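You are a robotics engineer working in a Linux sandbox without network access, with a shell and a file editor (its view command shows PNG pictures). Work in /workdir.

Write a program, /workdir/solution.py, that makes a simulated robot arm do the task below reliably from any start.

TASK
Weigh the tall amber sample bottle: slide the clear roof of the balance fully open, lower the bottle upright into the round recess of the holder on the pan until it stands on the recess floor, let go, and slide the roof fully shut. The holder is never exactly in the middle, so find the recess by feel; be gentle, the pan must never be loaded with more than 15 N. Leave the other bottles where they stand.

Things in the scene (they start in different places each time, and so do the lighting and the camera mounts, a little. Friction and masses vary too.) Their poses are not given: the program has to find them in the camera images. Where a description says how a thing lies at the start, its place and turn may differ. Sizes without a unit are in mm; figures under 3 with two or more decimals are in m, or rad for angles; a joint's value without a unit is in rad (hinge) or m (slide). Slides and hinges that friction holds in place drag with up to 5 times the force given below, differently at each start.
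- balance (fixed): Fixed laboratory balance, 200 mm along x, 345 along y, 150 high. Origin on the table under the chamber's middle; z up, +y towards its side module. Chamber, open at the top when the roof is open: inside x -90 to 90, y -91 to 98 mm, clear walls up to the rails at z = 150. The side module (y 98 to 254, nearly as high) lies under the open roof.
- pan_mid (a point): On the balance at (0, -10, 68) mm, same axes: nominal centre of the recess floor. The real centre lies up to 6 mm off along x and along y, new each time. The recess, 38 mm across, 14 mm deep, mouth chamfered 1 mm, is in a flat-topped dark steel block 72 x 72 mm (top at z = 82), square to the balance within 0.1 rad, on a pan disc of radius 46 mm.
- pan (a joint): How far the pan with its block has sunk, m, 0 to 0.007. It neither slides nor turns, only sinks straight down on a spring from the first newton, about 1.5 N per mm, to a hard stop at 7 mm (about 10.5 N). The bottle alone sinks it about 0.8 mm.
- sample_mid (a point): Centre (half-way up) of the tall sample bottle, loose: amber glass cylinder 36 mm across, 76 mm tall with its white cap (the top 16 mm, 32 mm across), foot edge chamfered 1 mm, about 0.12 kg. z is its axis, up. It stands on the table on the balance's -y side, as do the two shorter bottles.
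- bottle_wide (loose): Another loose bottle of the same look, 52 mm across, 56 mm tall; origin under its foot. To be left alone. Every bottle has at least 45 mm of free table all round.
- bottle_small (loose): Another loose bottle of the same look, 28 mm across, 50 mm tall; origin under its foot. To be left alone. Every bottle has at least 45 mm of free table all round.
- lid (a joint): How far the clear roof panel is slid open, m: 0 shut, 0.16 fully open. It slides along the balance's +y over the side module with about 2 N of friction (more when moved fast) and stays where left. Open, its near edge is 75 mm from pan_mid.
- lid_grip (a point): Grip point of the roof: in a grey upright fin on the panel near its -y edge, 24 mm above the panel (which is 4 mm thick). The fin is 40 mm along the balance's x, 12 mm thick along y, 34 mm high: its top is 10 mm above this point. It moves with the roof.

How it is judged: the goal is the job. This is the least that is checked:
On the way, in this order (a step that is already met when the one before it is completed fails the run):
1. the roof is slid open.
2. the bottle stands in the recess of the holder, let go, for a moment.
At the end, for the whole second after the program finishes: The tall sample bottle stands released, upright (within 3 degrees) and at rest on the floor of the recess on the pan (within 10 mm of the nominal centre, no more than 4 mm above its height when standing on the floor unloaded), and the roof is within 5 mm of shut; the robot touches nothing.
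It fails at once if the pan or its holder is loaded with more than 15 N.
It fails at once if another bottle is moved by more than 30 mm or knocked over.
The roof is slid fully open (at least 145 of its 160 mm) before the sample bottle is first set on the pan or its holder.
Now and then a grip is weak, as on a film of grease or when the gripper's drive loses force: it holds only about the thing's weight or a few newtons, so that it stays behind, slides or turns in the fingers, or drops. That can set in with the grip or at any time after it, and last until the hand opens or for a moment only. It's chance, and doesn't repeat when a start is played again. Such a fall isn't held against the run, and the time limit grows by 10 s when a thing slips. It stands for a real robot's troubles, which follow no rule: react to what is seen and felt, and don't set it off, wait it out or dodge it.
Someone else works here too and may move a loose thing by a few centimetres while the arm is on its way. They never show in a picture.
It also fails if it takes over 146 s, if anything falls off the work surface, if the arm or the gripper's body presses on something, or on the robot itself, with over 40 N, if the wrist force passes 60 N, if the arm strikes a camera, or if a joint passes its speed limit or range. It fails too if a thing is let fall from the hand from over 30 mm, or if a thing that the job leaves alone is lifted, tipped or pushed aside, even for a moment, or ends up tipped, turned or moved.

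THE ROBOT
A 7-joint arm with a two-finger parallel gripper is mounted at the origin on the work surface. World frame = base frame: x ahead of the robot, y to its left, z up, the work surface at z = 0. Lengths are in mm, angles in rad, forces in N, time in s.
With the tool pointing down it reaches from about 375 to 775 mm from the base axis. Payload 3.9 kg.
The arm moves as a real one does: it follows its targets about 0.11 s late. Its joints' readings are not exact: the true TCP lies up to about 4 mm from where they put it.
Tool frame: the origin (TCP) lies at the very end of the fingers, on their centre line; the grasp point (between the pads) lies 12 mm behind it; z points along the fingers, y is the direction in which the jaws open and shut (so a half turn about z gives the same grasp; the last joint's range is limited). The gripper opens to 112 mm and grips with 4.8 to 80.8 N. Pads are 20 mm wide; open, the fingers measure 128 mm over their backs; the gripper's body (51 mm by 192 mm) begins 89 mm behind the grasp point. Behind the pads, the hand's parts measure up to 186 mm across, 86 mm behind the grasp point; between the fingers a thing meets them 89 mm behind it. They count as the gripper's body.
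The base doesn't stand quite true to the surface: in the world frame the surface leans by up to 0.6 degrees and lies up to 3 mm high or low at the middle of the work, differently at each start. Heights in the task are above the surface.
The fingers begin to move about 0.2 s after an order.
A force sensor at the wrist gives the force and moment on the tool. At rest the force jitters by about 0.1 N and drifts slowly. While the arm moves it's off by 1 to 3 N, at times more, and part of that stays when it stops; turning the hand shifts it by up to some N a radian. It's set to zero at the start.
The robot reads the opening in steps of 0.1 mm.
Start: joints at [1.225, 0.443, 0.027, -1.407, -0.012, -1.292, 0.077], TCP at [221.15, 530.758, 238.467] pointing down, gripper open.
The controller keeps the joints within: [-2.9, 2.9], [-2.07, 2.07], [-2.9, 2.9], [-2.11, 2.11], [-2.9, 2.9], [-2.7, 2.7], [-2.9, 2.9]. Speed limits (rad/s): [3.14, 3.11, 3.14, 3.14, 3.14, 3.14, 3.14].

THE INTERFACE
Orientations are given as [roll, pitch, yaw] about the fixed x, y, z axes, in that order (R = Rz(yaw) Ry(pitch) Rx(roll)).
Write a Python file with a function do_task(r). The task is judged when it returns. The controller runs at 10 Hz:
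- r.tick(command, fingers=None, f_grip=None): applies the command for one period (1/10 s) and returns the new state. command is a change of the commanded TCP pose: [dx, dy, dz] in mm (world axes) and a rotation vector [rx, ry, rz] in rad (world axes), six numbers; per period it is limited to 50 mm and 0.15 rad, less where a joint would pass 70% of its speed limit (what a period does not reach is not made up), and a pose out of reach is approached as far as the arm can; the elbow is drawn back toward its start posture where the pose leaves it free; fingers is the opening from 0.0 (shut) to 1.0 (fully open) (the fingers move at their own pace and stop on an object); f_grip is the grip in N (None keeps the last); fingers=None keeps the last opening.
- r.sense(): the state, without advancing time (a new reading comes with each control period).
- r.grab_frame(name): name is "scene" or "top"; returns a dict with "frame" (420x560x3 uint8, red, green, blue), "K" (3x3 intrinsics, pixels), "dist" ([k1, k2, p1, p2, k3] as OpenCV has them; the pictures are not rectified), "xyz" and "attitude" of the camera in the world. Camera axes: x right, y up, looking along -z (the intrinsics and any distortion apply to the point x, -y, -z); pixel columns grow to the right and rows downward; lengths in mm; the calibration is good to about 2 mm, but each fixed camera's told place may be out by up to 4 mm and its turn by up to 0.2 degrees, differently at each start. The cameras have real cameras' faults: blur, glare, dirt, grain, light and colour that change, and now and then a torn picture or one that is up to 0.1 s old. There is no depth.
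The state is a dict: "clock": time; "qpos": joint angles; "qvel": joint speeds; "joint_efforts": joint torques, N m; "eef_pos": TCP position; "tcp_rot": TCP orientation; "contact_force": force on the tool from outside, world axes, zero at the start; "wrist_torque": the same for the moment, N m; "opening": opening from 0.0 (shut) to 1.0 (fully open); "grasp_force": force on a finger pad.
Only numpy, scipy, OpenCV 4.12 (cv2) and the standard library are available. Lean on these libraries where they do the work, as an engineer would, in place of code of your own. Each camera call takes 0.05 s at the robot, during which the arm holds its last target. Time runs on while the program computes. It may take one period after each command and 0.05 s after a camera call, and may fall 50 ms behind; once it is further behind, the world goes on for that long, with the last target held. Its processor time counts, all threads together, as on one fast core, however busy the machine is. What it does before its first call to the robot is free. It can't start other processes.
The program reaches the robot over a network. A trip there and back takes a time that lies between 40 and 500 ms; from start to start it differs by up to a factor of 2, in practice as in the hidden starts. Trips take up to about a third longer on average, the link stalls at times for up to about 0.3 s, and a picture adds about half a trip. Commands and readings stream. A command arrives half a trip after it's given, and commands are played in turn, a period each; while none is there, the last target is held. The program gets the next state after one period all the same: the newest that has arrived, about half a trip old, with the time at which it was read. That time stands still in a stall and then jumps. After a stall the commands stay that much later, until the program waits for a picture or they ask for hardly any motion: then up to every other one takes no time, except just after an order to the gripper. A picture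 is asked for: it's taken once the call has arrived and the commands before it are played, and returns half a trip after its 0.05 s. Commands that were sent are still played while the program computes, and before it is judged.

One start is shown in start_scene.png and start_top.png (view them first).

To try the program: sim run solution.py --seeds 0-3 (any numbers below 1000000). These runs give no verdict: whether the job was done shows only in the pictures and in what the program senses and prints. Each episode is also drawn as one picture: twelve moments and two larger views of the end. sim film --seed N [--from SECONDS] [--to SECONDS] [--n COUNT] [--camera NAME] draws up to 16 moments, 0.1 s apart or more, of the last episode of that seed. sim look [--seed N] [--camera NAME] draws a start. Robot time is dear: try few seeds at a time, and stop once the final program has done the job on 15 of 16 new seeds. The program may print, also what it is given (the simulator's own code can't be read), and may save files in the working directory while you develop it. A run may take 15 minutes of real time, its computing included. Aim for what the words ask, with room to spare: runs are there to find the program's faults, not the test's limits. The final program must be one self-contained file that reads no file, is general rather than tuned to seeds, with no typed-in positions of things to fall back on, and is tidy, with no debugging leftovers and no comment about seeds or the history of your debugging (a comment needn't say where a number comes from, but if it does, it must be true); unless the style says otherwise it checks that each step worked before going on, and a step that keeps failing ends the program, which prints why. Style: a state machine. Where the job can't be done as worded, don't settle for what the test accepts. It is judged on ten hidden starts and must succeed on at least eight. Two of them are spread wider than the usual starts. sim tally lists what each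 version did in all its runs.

```bash
cd /workdir; ls -la; sim --help; nproc; python3 -V
```

View /workdir/start_scene.png

View /workdir/start_top.png

```text
total 568
drwxr-xr-x  3 agent agent   4096 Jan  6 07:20 .
drwxr-xr-x 23 root  root    4096 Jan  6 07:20 ..
drwxr-xr-x  2 agent agent   4096 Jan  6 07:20 pics
-rw-r--r--  1 agent agent 315077 Jan  1  1970 start_scene.png
-rw-r--r--  1 agent agent 253025 Jan  1  1970 start_top.png
usage: sim [-h] {run,look,film,tally} ...

positional arguments:
  {run,look,film,tally}

options:
  -h, --help            show this help message and exit
4
Python 3.13.15
```

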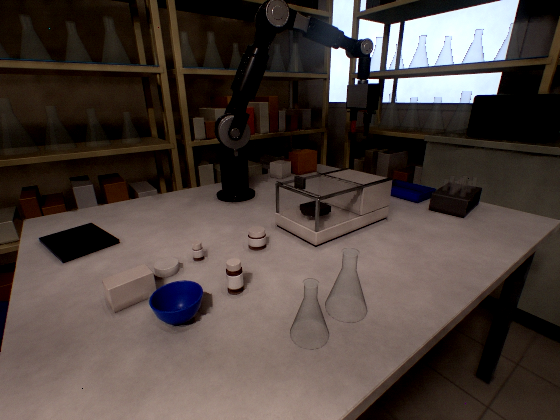

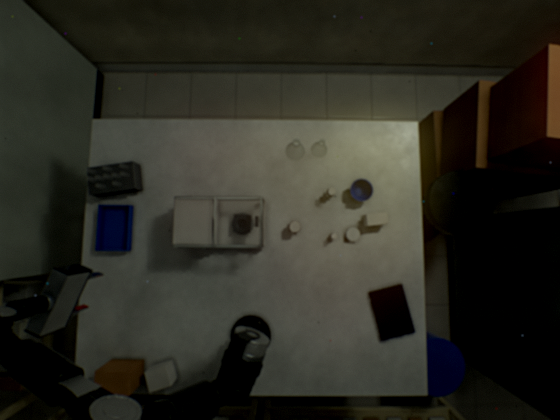

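```bash
cd /workdir; for c in run look film tally; do sim $c --help; done; ls pics; sim tally; python3 -c "import matplotlib" ; python3 -c "import cv2,scipy;print(cv2.__version__,scipy.__version__)"; time sim look --seed 1
```

```text
usage: sim run [-h] [--seeds SEEDS] [--film] program

positional arguments:
  program

options:
  -h, --help     show this help message and exit
  --seeds SEEDS
  --film
usage: sim look [-h] [--seed SEED] [--camera CAMERA]

options:
  -h, --help       show this help message and exit
  --seed SEED
  --camera CAMERA
usage: sim film [-h] [--seed SEED] [--from START] [--to STOP] [--n N]
                [--camera CAMERA]

options:
  -h, --help       show this help message and exit
  --seed SEED
  --from START
  --to STOP
  --n N
  --camera CAMERA
usage: sim tally [-h] [program]

positional arguments:
  program

options:
  -h, --help  show this help message and exit
no runs yet
4.12.0 1.16.1
picture: /workdir/pics/look_1.png
Traceback (most recent call last):
  File "<string>", line 1, in <module>
    import matplotlib
ModuleNotFoundError: No module named 'matplotlib'

real	0m2.232s
user	0m0.013s
sys	0m0.013s
```

```bash
cd /workdir; mkdir -p data; cat > cap.py <<'E'
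import numpy as np, pickle, os, time
def do_task(r):
    s=r.sense(); out={'s':s,'scene':[],'top':[]}
    for i in range(4):
        for c in ('scene','top'):
            out[c].append(r.grab_frame(c))
    n=len([f for f in os.listdir('data') if f.startswith('cap')])
    key=int(abs(out['top'][0]['xyz'][0])*1000)%100000
    pickle.dump(out,open(f'data/cap_{key}.pkl','wb'))
    print(key, r.sense()['clock'])
    for c in ('scene','top'):
        print({k:np.round(v,3).tolist() for k,v in out[c][0].items() if k!='frame'})
    if n==0: print(s)
E
time sim run cap.py --seeds 0-7; ls data pics
```

View /workdir/pics/look_1.png

```text
seed 0: ran (6.09 s)
  peaks (forces smoothed over 0.04 s; joint_speed as a share of its limit): {'wrist_N': 0.16, 'joint_speed': 0.0}
  printed:
    18010 4.6083
    {'K': [[294.622, 0.0, 279.5], [0.0, 294.622, 209.5], [0.0, 0.0, 1.0]], 'dist': [0.003, -0.0, 0.0, 0.0, 0.0], 'xyz': [1096.109, -596.288, 429.083], 'attitude': [1.177, -0.007, 0.888]}
    {'K': [[293.0, 0.0, 283.25], [0.0, 293.0, 209.5], [0.0, 0.0, 1.0]], 'dist': [-0.021, 0.0, 0.0, 0.0, 0.0], 'xyz': [418.011, -141.868, 1262.226], 'attitude': [0.099, 0.003, -1.577]}
seed 1: ran (5.26 s)
  peaks (forces smoothed over 0.04 s; joint_speed as a share of its limit): {'wrist_N': 0.02, 'joint_speed': 0.0}
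  printed:
    13385 3.8083
    {'K': [[294.622, 0.0, 279.5], [0.0, 294.622, 209.5], [0.0, 0.0, 1.0]], 'dist': [0.003, -0.0, 0.0, 0.0, 0.0], 'xyz': [1101.187, -615.677, 388.022], 'attitude': [1.228, -0.002, 0.861]}
    {'K': [[293.0, 0.0, 283.25], [0.0, 293.0, 209.5], [0.0, 0.0, 1.0]], 'dist': [-0.021, 0.0, 0.0, 0.0, 0.0], 'xyz': [413.386, -124.322, 1283.072], 'attitude': [0.1, 0.001, -1.591]}
    {'clock': 0.0, 'qpos': array([ 1.22491478,  0.44353313,  0.0274943 , -1.40804824, -0.01208929,
           -1.29159198,  0.07698832]), 'qvel': array([-5.32453042e-04,  1.64445491e-05,  7.80253287e-04, -5.76835160e-06,
            6.21269348e-04,  1.13628841e-03,  2.75456748e-04]), 'joint_efforts': array([-2.90464021e-01, -4.07707325e+01, -1.57049172e+00,  1.30754620e+01,
           -7.28603877e-01,  3.38564135e-02,  1.53934222e-02]), 'eef_pos': array([220.94273012, 530.45305246, 237.8165616 ]), 'tcp_rot': array([-3.14152083e+00,  1.42387987e-03,  1.17611005e+00]), 'contact_force': array([0., 0., 0.]), 'wrist_torque': array([ 0.00509589, -0.01165915,  0.00344948]), 'grasp_force': 0.0, 'opening': 1.0005173951828725}
seed 2: ran (7.3 s)
  peaks (forces smoothed over 0.04 s; joint_speed as a share of its limit): {'wrist_N': 0.03, 'joint_speed': 0.0}
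  printed:
    10175 5.775
    {'K': [[294.622, 0.0, 279.5], [0.0, 294.622, 209.5], [0.0, 0.0, 1.0]], 'dist': [0.003, -0.0, 0.0, 0.0, 0.0], 'xyz': [1115.248, -592.229, 414.087], 'attitude': [1.184, 0.017, 0.904]}
    {'K': [[293.0, 0.0, 283.25], [0.0, 293.0, 209.5], [0.0, 0.0, 1.0]], 'dist': [-0.021, 0.0, 0.0, 0.0, 0.0], 'xyz': [410.176, -116.028, 1284.629], 'attitude': [0.104, -0.02, -1.556]}
seed 3: ran (5.18 s)
  peaks (forces smoothed over 0.04 s; joint_speed as a share of its limit): {'wrist_N': 0.03, 'joint_speed': 0.0}
  printed:
    12945 3.7333
    {'K': [[294.622, 0.0, 279.5], [0.0, 294.622, 209.5], [0.0, 0.0, 1.0]], 'dist': [0.003, -0.0, 0.0, 0.0, 0.0], 'xyz': [1110.401, -606.444, 420.109], 'attitude': [1.175, -0.003, 0.893]}
    {'K': [[293.0, 0.0, 283.25], [0.0, 293.0, 209.5], [0.0, 0.0, 1.0]], 'dist': [-0.021, 0.0, 0.0, 0.0, 0.0], 'xyz': [412.945, -127.735, 1283.262], 'attitude': [0.084, 0.012, -1.547]}
seed 4: ran (5.79 s)
  peaks (forces smoothed over 0.04 s; joint_speed as a share of its limit): {'wrist_N': 0.06, 'joint_speed': 0.0}
  printed:
    10979 4.325
    {'K': [[294.622, 0.0, 279.5], [0.0, 294.622, 209.5], [0.0, 0.0, 1.0]], 'dist': [0.003, -0.0, 0.0, 0.0, 0.0], 'xyz': [1114.79, -578.814, 416.244], 'attitude': [1.212, 0.015, 0.904]}
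    {'K': [[293.0, 0.0, 283.25], [0.0, 293.0, 209.5], [0.0, 0.0, 1.0]], 'dist': [-0.021, 0.0, 0.0, 0.0, 0.0], 'xyz': [410.98, -135.564, 1290.199], 'attitude': [0.106, 0.013, -1.558]}
seed 5: ran (5.48 s)
  peaks (forces smoothed over 0.04 s; joint_speed as a share of its limit): {'wrist_N': 0.02, 'joint_speed': 0.0}
  printed:
    11911 4.0167
    {'K': [[294.622, 0.0, 279.5], [0.0, 294.622, 209.5], [0.0, 0.0, 1.0]], 'dist': [0.003, -0.0, 0.0, 0.0, 0.0], 'xyz': [1101.484, -610.911, 410.694], 'attitude': [1.207, -0.026, 0.874]}
    {'K': [[293.0, 0.0, 283.25], [0.0, 293.0, 209.5], [0.0, 0.0, 1.0]], 'dist': [-0.021, 0.0, 0.0, 0.0, 0.0], 'xyz': [411.911, -123.469, 1272.817], 'attitude': [0.093, -0.009, -1.586]}
seed 6: ran (6.37 s)
  peaks (forces smoothed over 0.04 s; joint_speed as a share of its limit): {'wrist_N': 0.03, 'joint_speed': 0.0}
  printed:
    48821 4.8833
    {'K': [[294.622, 0.0, 279.5], [0.0, 294.622, 209.5], [0.0, 0.0, 1.0]], 'dist': [0.003, -0.0, 0.0, 0.0, 0.0], 'xyz': [1100.228, -602.109, 419.427], 'attitude': [1.197, 0.0, 0.872]}
    {'K': [[293.0, 0.0, 283.25], [0.0, 293.0, 209.5], [0.0, 0.0, 1.0]], 'dist': [-0.021, 0.0, 0.0, 0.0, 0.0], 'xyz': [448.822, -141.246, 1277.516], 'attitude': [0.075, 0.0, -1.559]}
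seed 7: ran (6.68 s)
  peaks (forces smoothed over 0.04 s; joint_speed as a share of its limit): {'wrist_N': 0.15, 'joint_speed': 0.0}
  printed:
    94128 5.175
    {'K': [[294.622, 0.0, 279.5], [0.0, 294.622, 209.5], [0.0, 0.0, 1.0]], 'dist': [0.003, -0.0, 0.0, 0.0, 0.0], 'xyz': [1088.975, -615.908, 391.435], 'attitude': [1.215, 0.018, 0.859]}
    {'K': [[293.0, 0.0, 283.25], [0.0, 293.0, 209.5], [0.0, 0.0, 1.0]], 'dist': [-0.021, 0.0, 0.0, 0.0, 0.0], 'xyz': [394.128, -143.677, 1266.462], 'attitude': [0.115, 0.022, -1.542]}
8 run
data:
cap_10175.pkl
cap_10979.pkl
cap_11911.pkl
cap_12945.pkl
cap_13385.pkl
cap_18010.pkl
cap_48821.pkl
cap_94128.pkl

pics:
look_1.png

real	0m13.777s
user	0m0.016s
sys	0m0.012s
```

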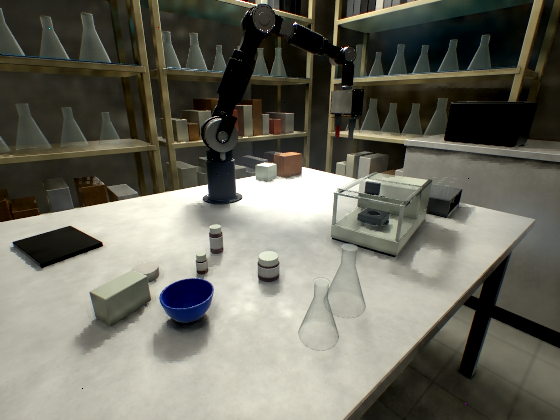

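```bash
cd /workdir; i=0; for k in 18010 13385 10175 12945 10979 11911 48821 94128; do mv data/cap_$k.pkl data/s$i.pkl; i=$((i+1)); done
cat > v.py <<'E'
import pickle,cv2,numpy as np
for c,(x0,x1,y0,y1) in (('scene',(120,460,140,330)),('top',(130,410,130,290))):
  for h in (0,1):
    ims=[]
    for i in range(4*h,4*h+4):
        d=pickle.load(open(f'data/s{i}.pkl','rb'))
        f=np.mean([x['frame'] for x in d[c]],0)[y0:y1,x0:x1]
        f=np.clip(f/np.percentile(f,99)*255,0,255).astype('uint8')
        ims.append(cv2.resize(f[...,::-1],None,fx=3,fy=3,interpolation=cv2.INTER_CUBIC))
    cv2.imwrite(f'pics/m_{c}{h}.png',np.vstack([np.hstack(ims[:2]),np.hstack(ims[2:])]))
E
python3 v.py
```

View /workdir/pics/m_scene0.png

View /workdir/pics/m_top0.png

View /workdir/pics/m_scene1.png

View /workdir/pics/m_top1.png

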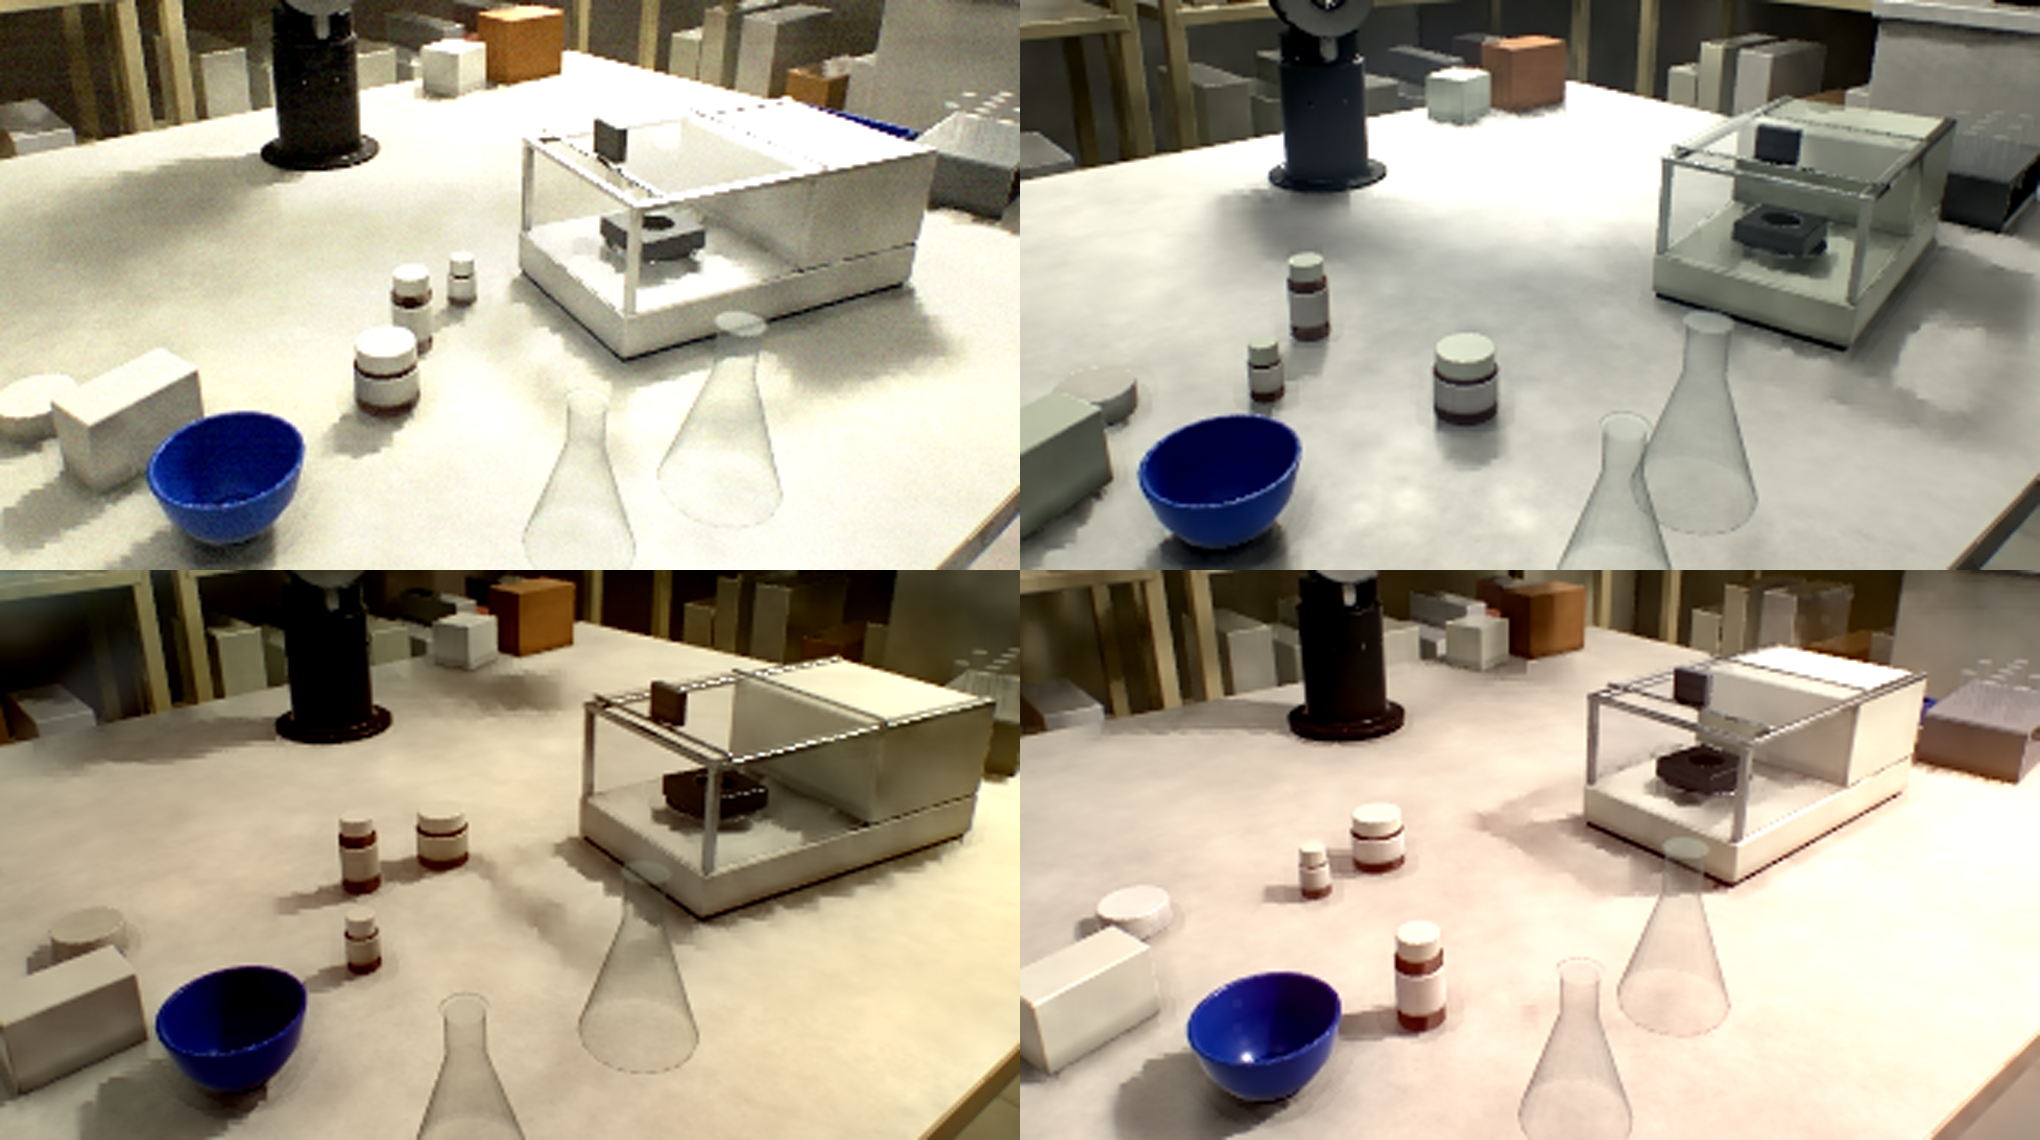

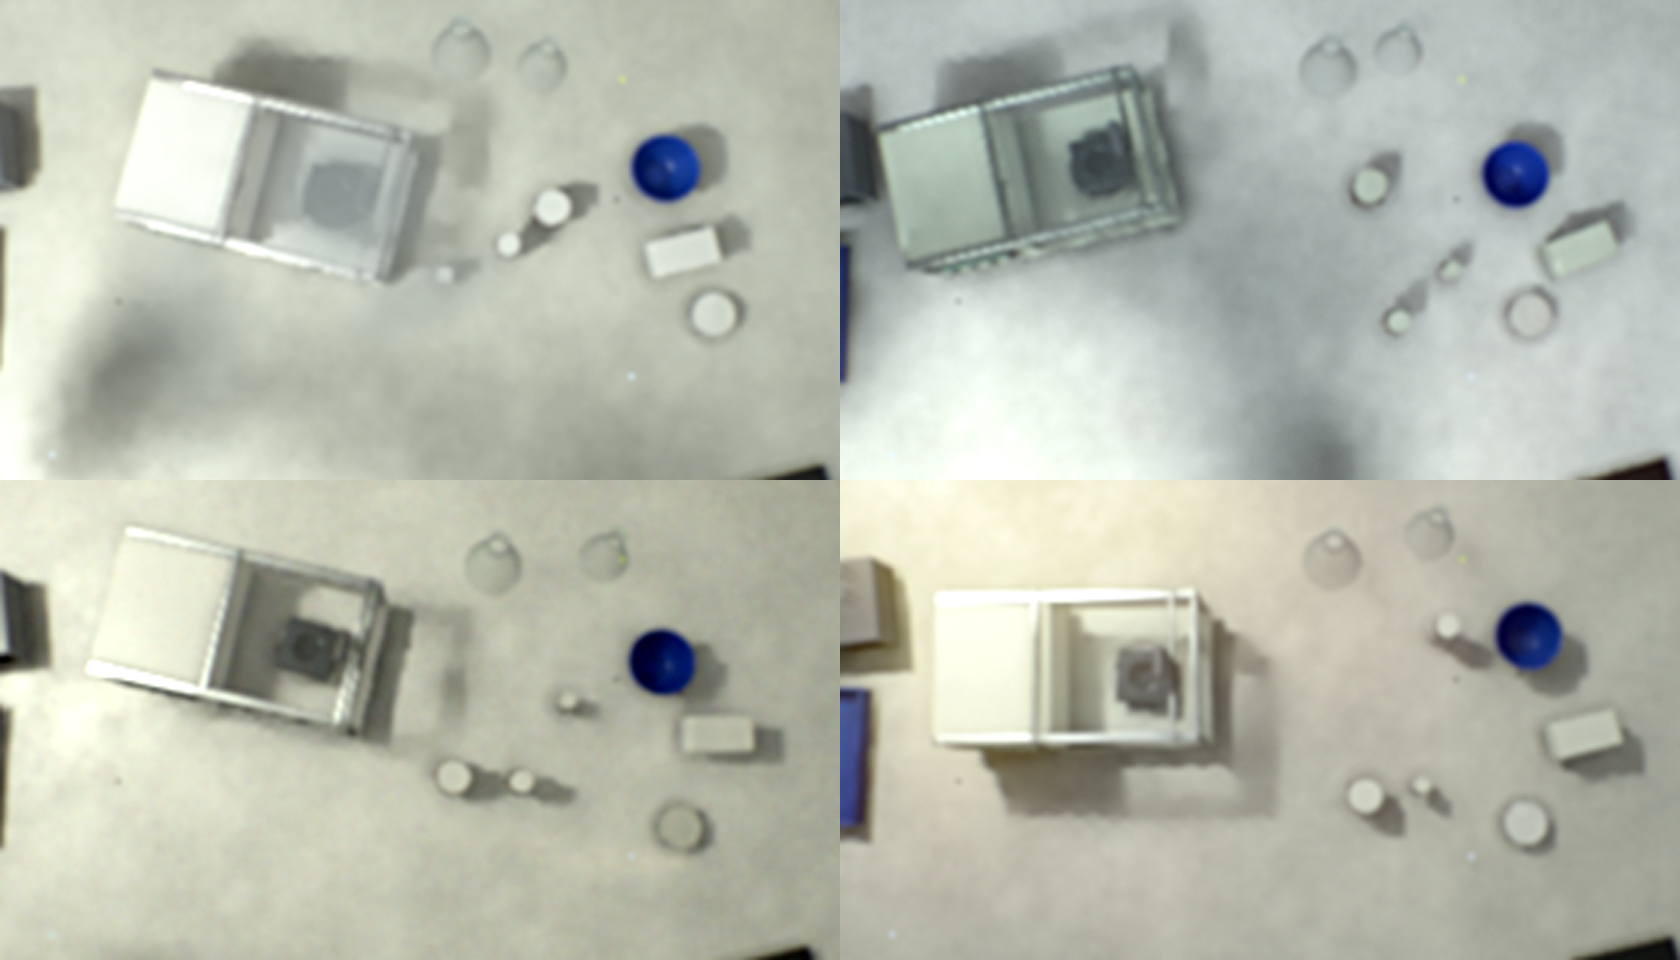

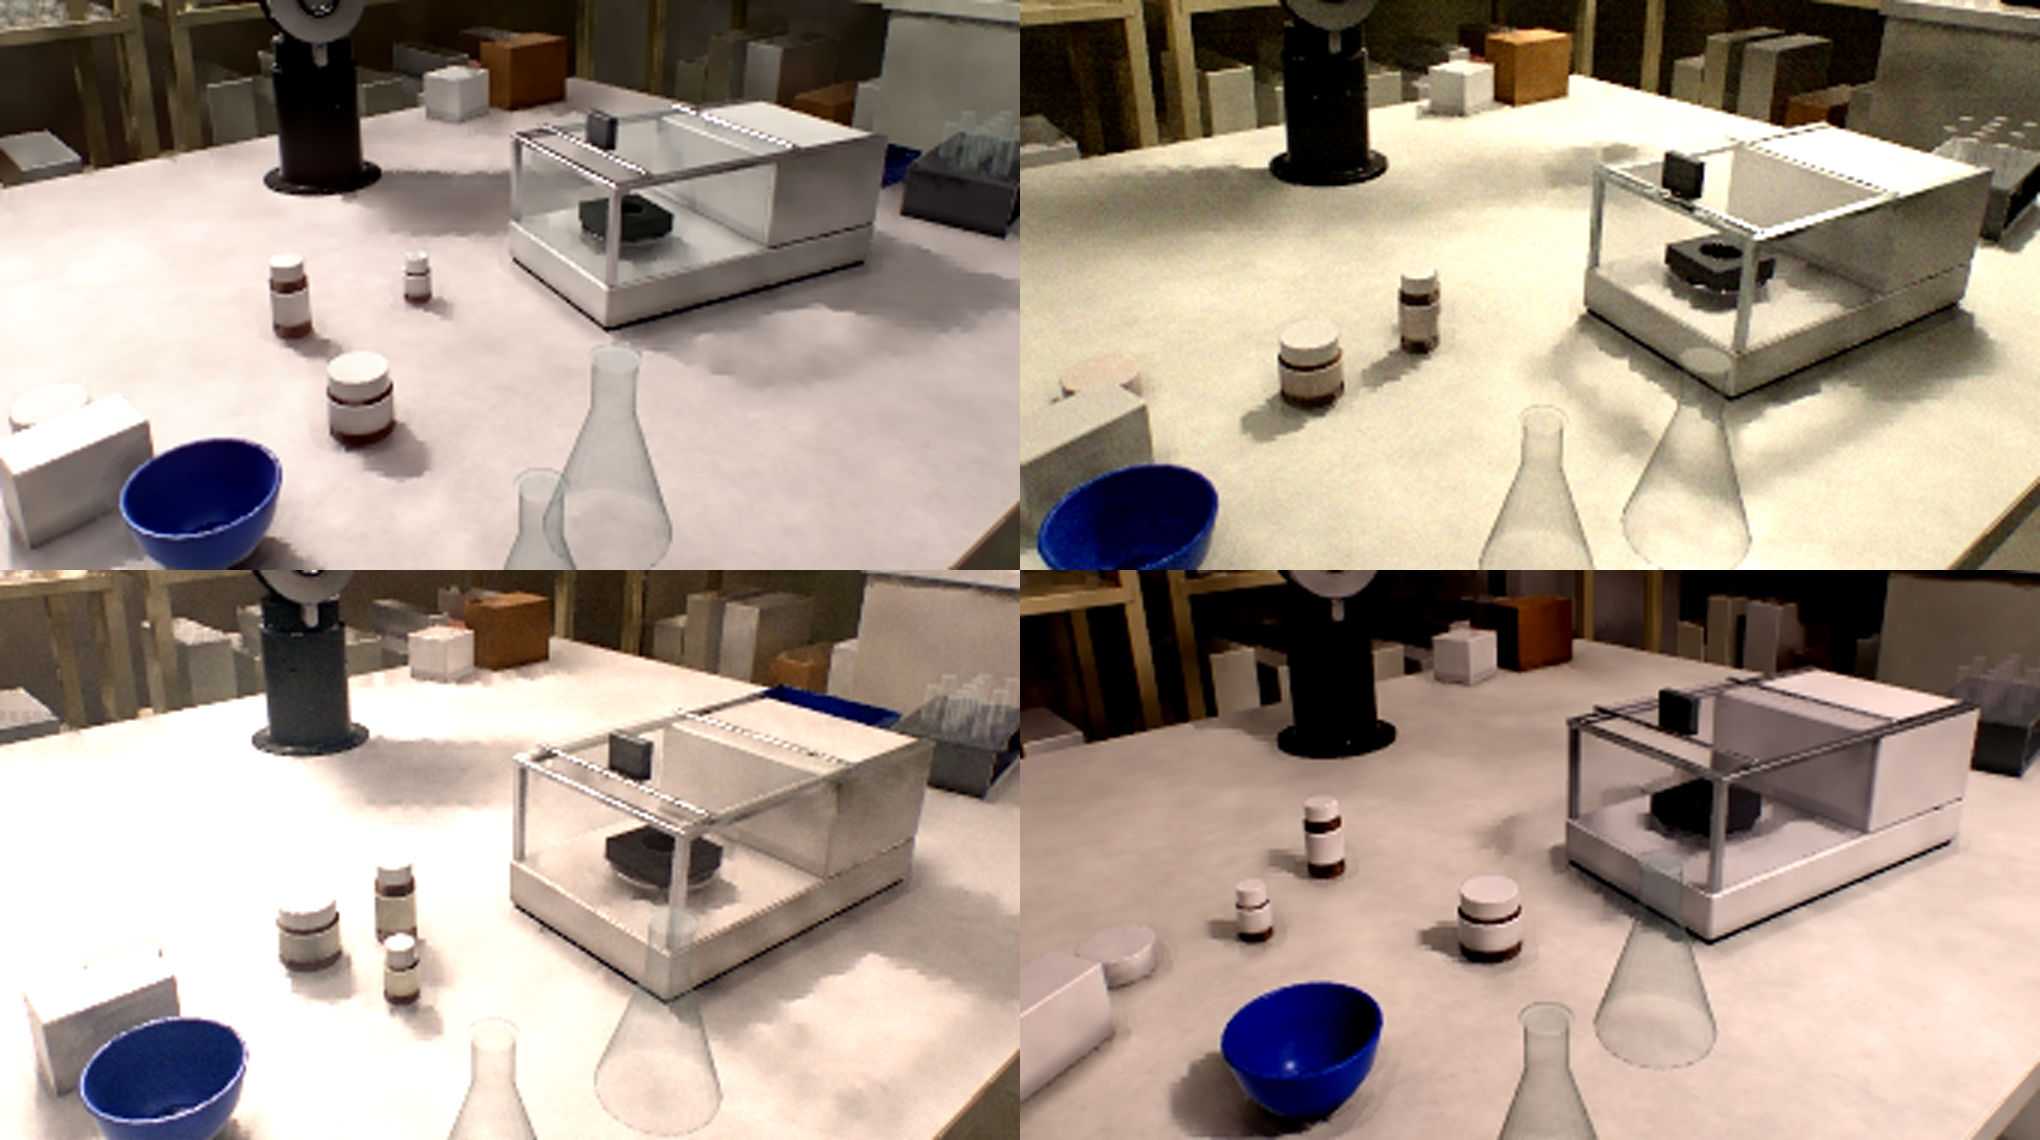

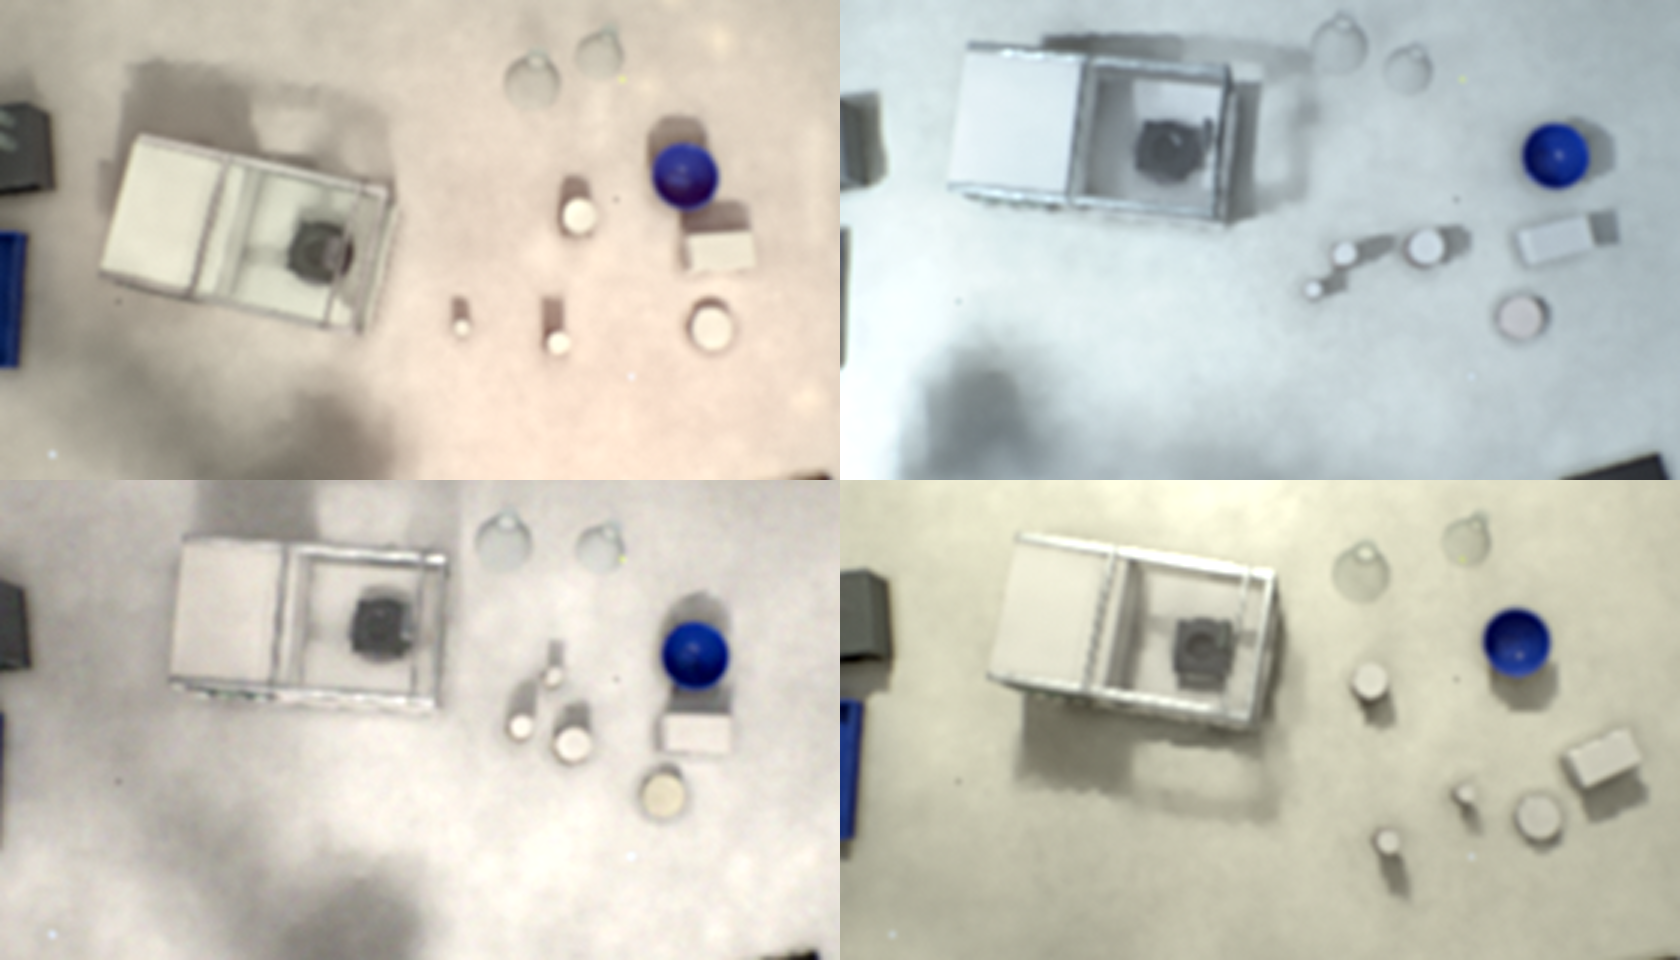

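```bash
cd /workdir; cat > t.py <<'E'
import pickle,cv2,numpy as np
from scipy.spatial.transform import Rotation as Rot
def load(i,c):
    d=pickle.load(open(f'data/s{i}.pkl','rb'))[c]
    o=dict(d[0]); o['frame']=np.median([x['frame'] for x in d],0).astype('float32'); return o
def proj(c,P):
    R=Rot.from_euler('xyz',c['attitude']).as_matrix()@np.diag([1,-1,-1])
    q=(np.asarray(P,float)-c['xyz'])@R; u=q[...,:2]/q[...,2:]
    u=u*(1+c['dist'][0]*(u**2).sum(-1,keepdims=True)); K=np.array(c['K'])
    return u*K[0,0]+K[:2,2]
def back(c,uv,z):
    R=Rot.from_euler('xyz',c['attitude']).as_matrix()@np.diag([1,-1,-1])
    u=cv2.undistortPoints(np.array(uv,float).reshape(-1,1,2),np.array(c['K']),np.array(c['dist']))[0,0]
    d=R@np.r_[u,1]; return c['xyz']+d*(z-c['xyz'][2])/d[2]
def crop(f,x0,y0,w,h,s,g=0.8):
    f=f[y0:y0+h,x0:x0+w].astype('float32'); f=(np.clip(f/np.percentile(f,99.5),0,1)**g*255).astype('uint8')
    return cv2.resize(np.ascontiguousarray(f[...,::-1]),None,fx=s,fy=s,interpolation=cv2.INTER_CUBIC)
E
python3 -c "
from t import *
ims=[crop(load(i,'scene')['frame'],x,160,150,115,6) for i,x in ((1,315),(2,305),(4,280),(7,295))]
cv2.imwrite('pics/z.png',np.vstack([np.hstack(ims[:2]),np.hstack(ims[2:])]))
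for i,p in enumerate([[(520,277),(627,359),(910,285)],[(635,295),(825,347)],[(583,268),(703,347),(965,268)],[(567,253),(712,314),(885,222)],[(513,262),(610,328),(864,263)],[(567,312),(712,398),(940,305)],[(513,333),(667,432),(903,311)],[(550,295),(688,371),(935,275)]]):
    c=load(i,'scene'); P=[back(c,((u+.5)/3-.5+120,(v+.5)/3-.5+140),0)[:2] for u,v in p]
    print(i,np.round(P).tolist(),[round(np.linalg.norm(P[k+1]-P[k])) for k in range(len(P)-1)], np.arctan2(*(P[1]-P[0])[::-1]))
"
```

View /workdir/pics/z.png

```text
0 [[470.0, -27.0], [651.0, -59.0], [739.0, 284.0]] [185, 355] -0.1765365958178993
1 [[579.0, 45.0], [763.0, 90.0]] [190] 0.24345725226284382
2 [[513.0, 12.0], [697.0, -19.0], [770.0, 316.0]] [186, 343] -0.16819076997724056
3 [[485.0, 23.0], [670.0, 37.0], [660.0, 381.0]] [186, 344] 0.07534178740571511
4 [[399.0, 26.0], [583.0, -5.0], [659.0, 328.0]] [186, 341] -0.16373187423776794
5 [[555.0, -24.0], [741.0, -38.0], [780.0, 302.0]] [187, 342] -0.07310590043239207
6 [[550.0, -97.0], [746.0, -110.0], [769.0, 233.0]] [197, 344] -0.0654811059553033
7 [[523.0, -44.0], [705.0, -62.0], [760.0, 281.0]] [183, 347] -0.09987737310548943
```

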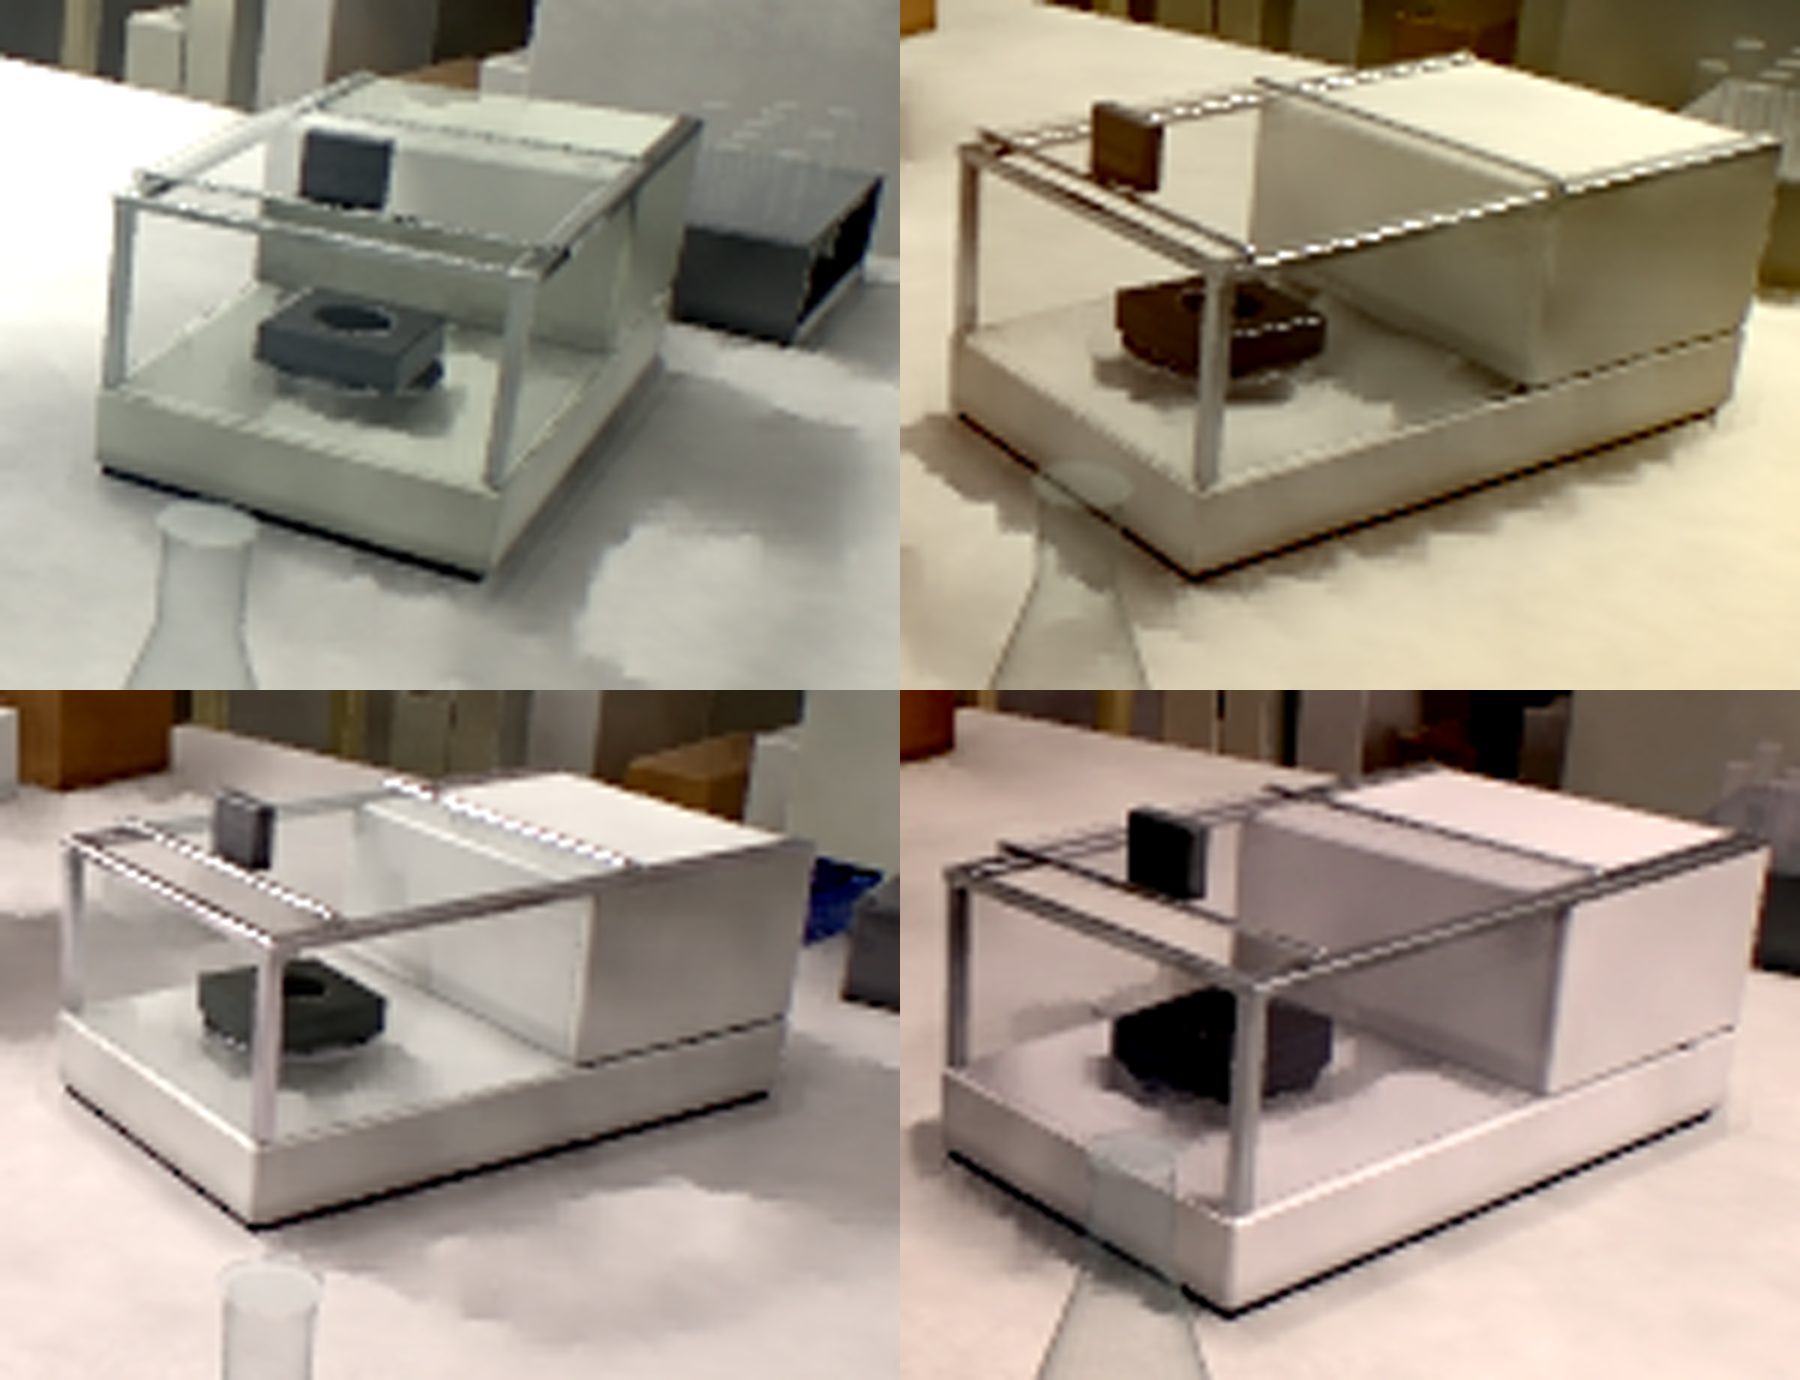

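```bash
cd /workdir; cat > f1.py <<'E'
from t import *
from scipy.optimize import least_squares
# hand-picked corners (6x crops) -> geometry
pts={1:(315,dict(pl=(103,470),pc=(485,583),bl=(98,395),bc=(500,492),tl=(115,195),tc=(535,278),tr=(700,118),tb=(362,74),f=(346,135))),
2:(305,dict(pl=(58,418),pc=(296,582),pr=(815,412),bl=(52,340),bc=(300,492),br=(848,328),tl=(58,148),tc=(320,265),tr=(880,140),tb=(565,54))),
4:(280,dict(pl=(65,402),pc=(255,540),pr=(767,406),bl=(60,325),bc=(258,458),br=(788,325),tl=(64,148),tc=(275,252),tr=(815,152))),
7:(295,dict(pl=(48,470),pc=(330,627),pr=(815,423),bl=(44,382),bc=(335,530),br=(835,335),tl=(45,180),tc=(352,295),tr=(872,147),tb=(530,76)))}
init={1:(650,160,.24),2:(620,90,-.17),4:(505,105,-.16),7:(625,40,-.1)}
def res(p):
    px,py0,py1,by0,by1,bz,tx,ty0,ty1=p[:9]; r=[]
    M=dict(pl=(-px,py0,0),pc=(px,py0,0),pr=(px,py1,0),bl=(-100,by0,bz),bc=(100,by0,bz),br=(100,by1,bz),tl=(-tx,ty0,150),tc=(tx,ty0,150),tr=(tx,254,150),tb=(-tx,254,150))
    for k,(i,(x0,d)) in enumerate(pts.items()):
        x,y,a,z=p[9+4*k:13+4*k]; R=Rot.from_euler('z',a).as_matrix()
        for n,uv in d.items():
            if n in M: r+=list(proj(C[i],R@M[n]+[x,y,z])-((np.array(uv)+.5)/6-.5+[x0,160]))
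        r.append(z/5)
    r.append(ty1-254)
    return r
C={i:load(i,'scene') for i in pts}
o=least_squares(res,np.r_[94,-94,248,-100,254,45,98,-97,254,np.concatenate([np.r_[init[i],0] for i in pts])])
print(o.x[:9].round(1),o.x[9:].reshape(-1,4).round(3),np.std(o.fun))
E
python3 f1.py
```

```text
[  96.6  -99.5  251.9 -102.9  256.6   47.1   99.2 -101.1  254. ] [[ 6.46231e+02  1.69616e+02  2.30000e-01 -5.67100e+00]
 [ 6.21170e+02  9.62630e+01 -1.92000e-01 -2.67700e+00]
 [ 5.09075e+02  1.08916e+02 -2.01000e-01 -8.69000e-01]
 [ 6.25934e+02  4.67570e+01 -1.30000e-01  9.40000e-02]] 0.4537940892338307
```

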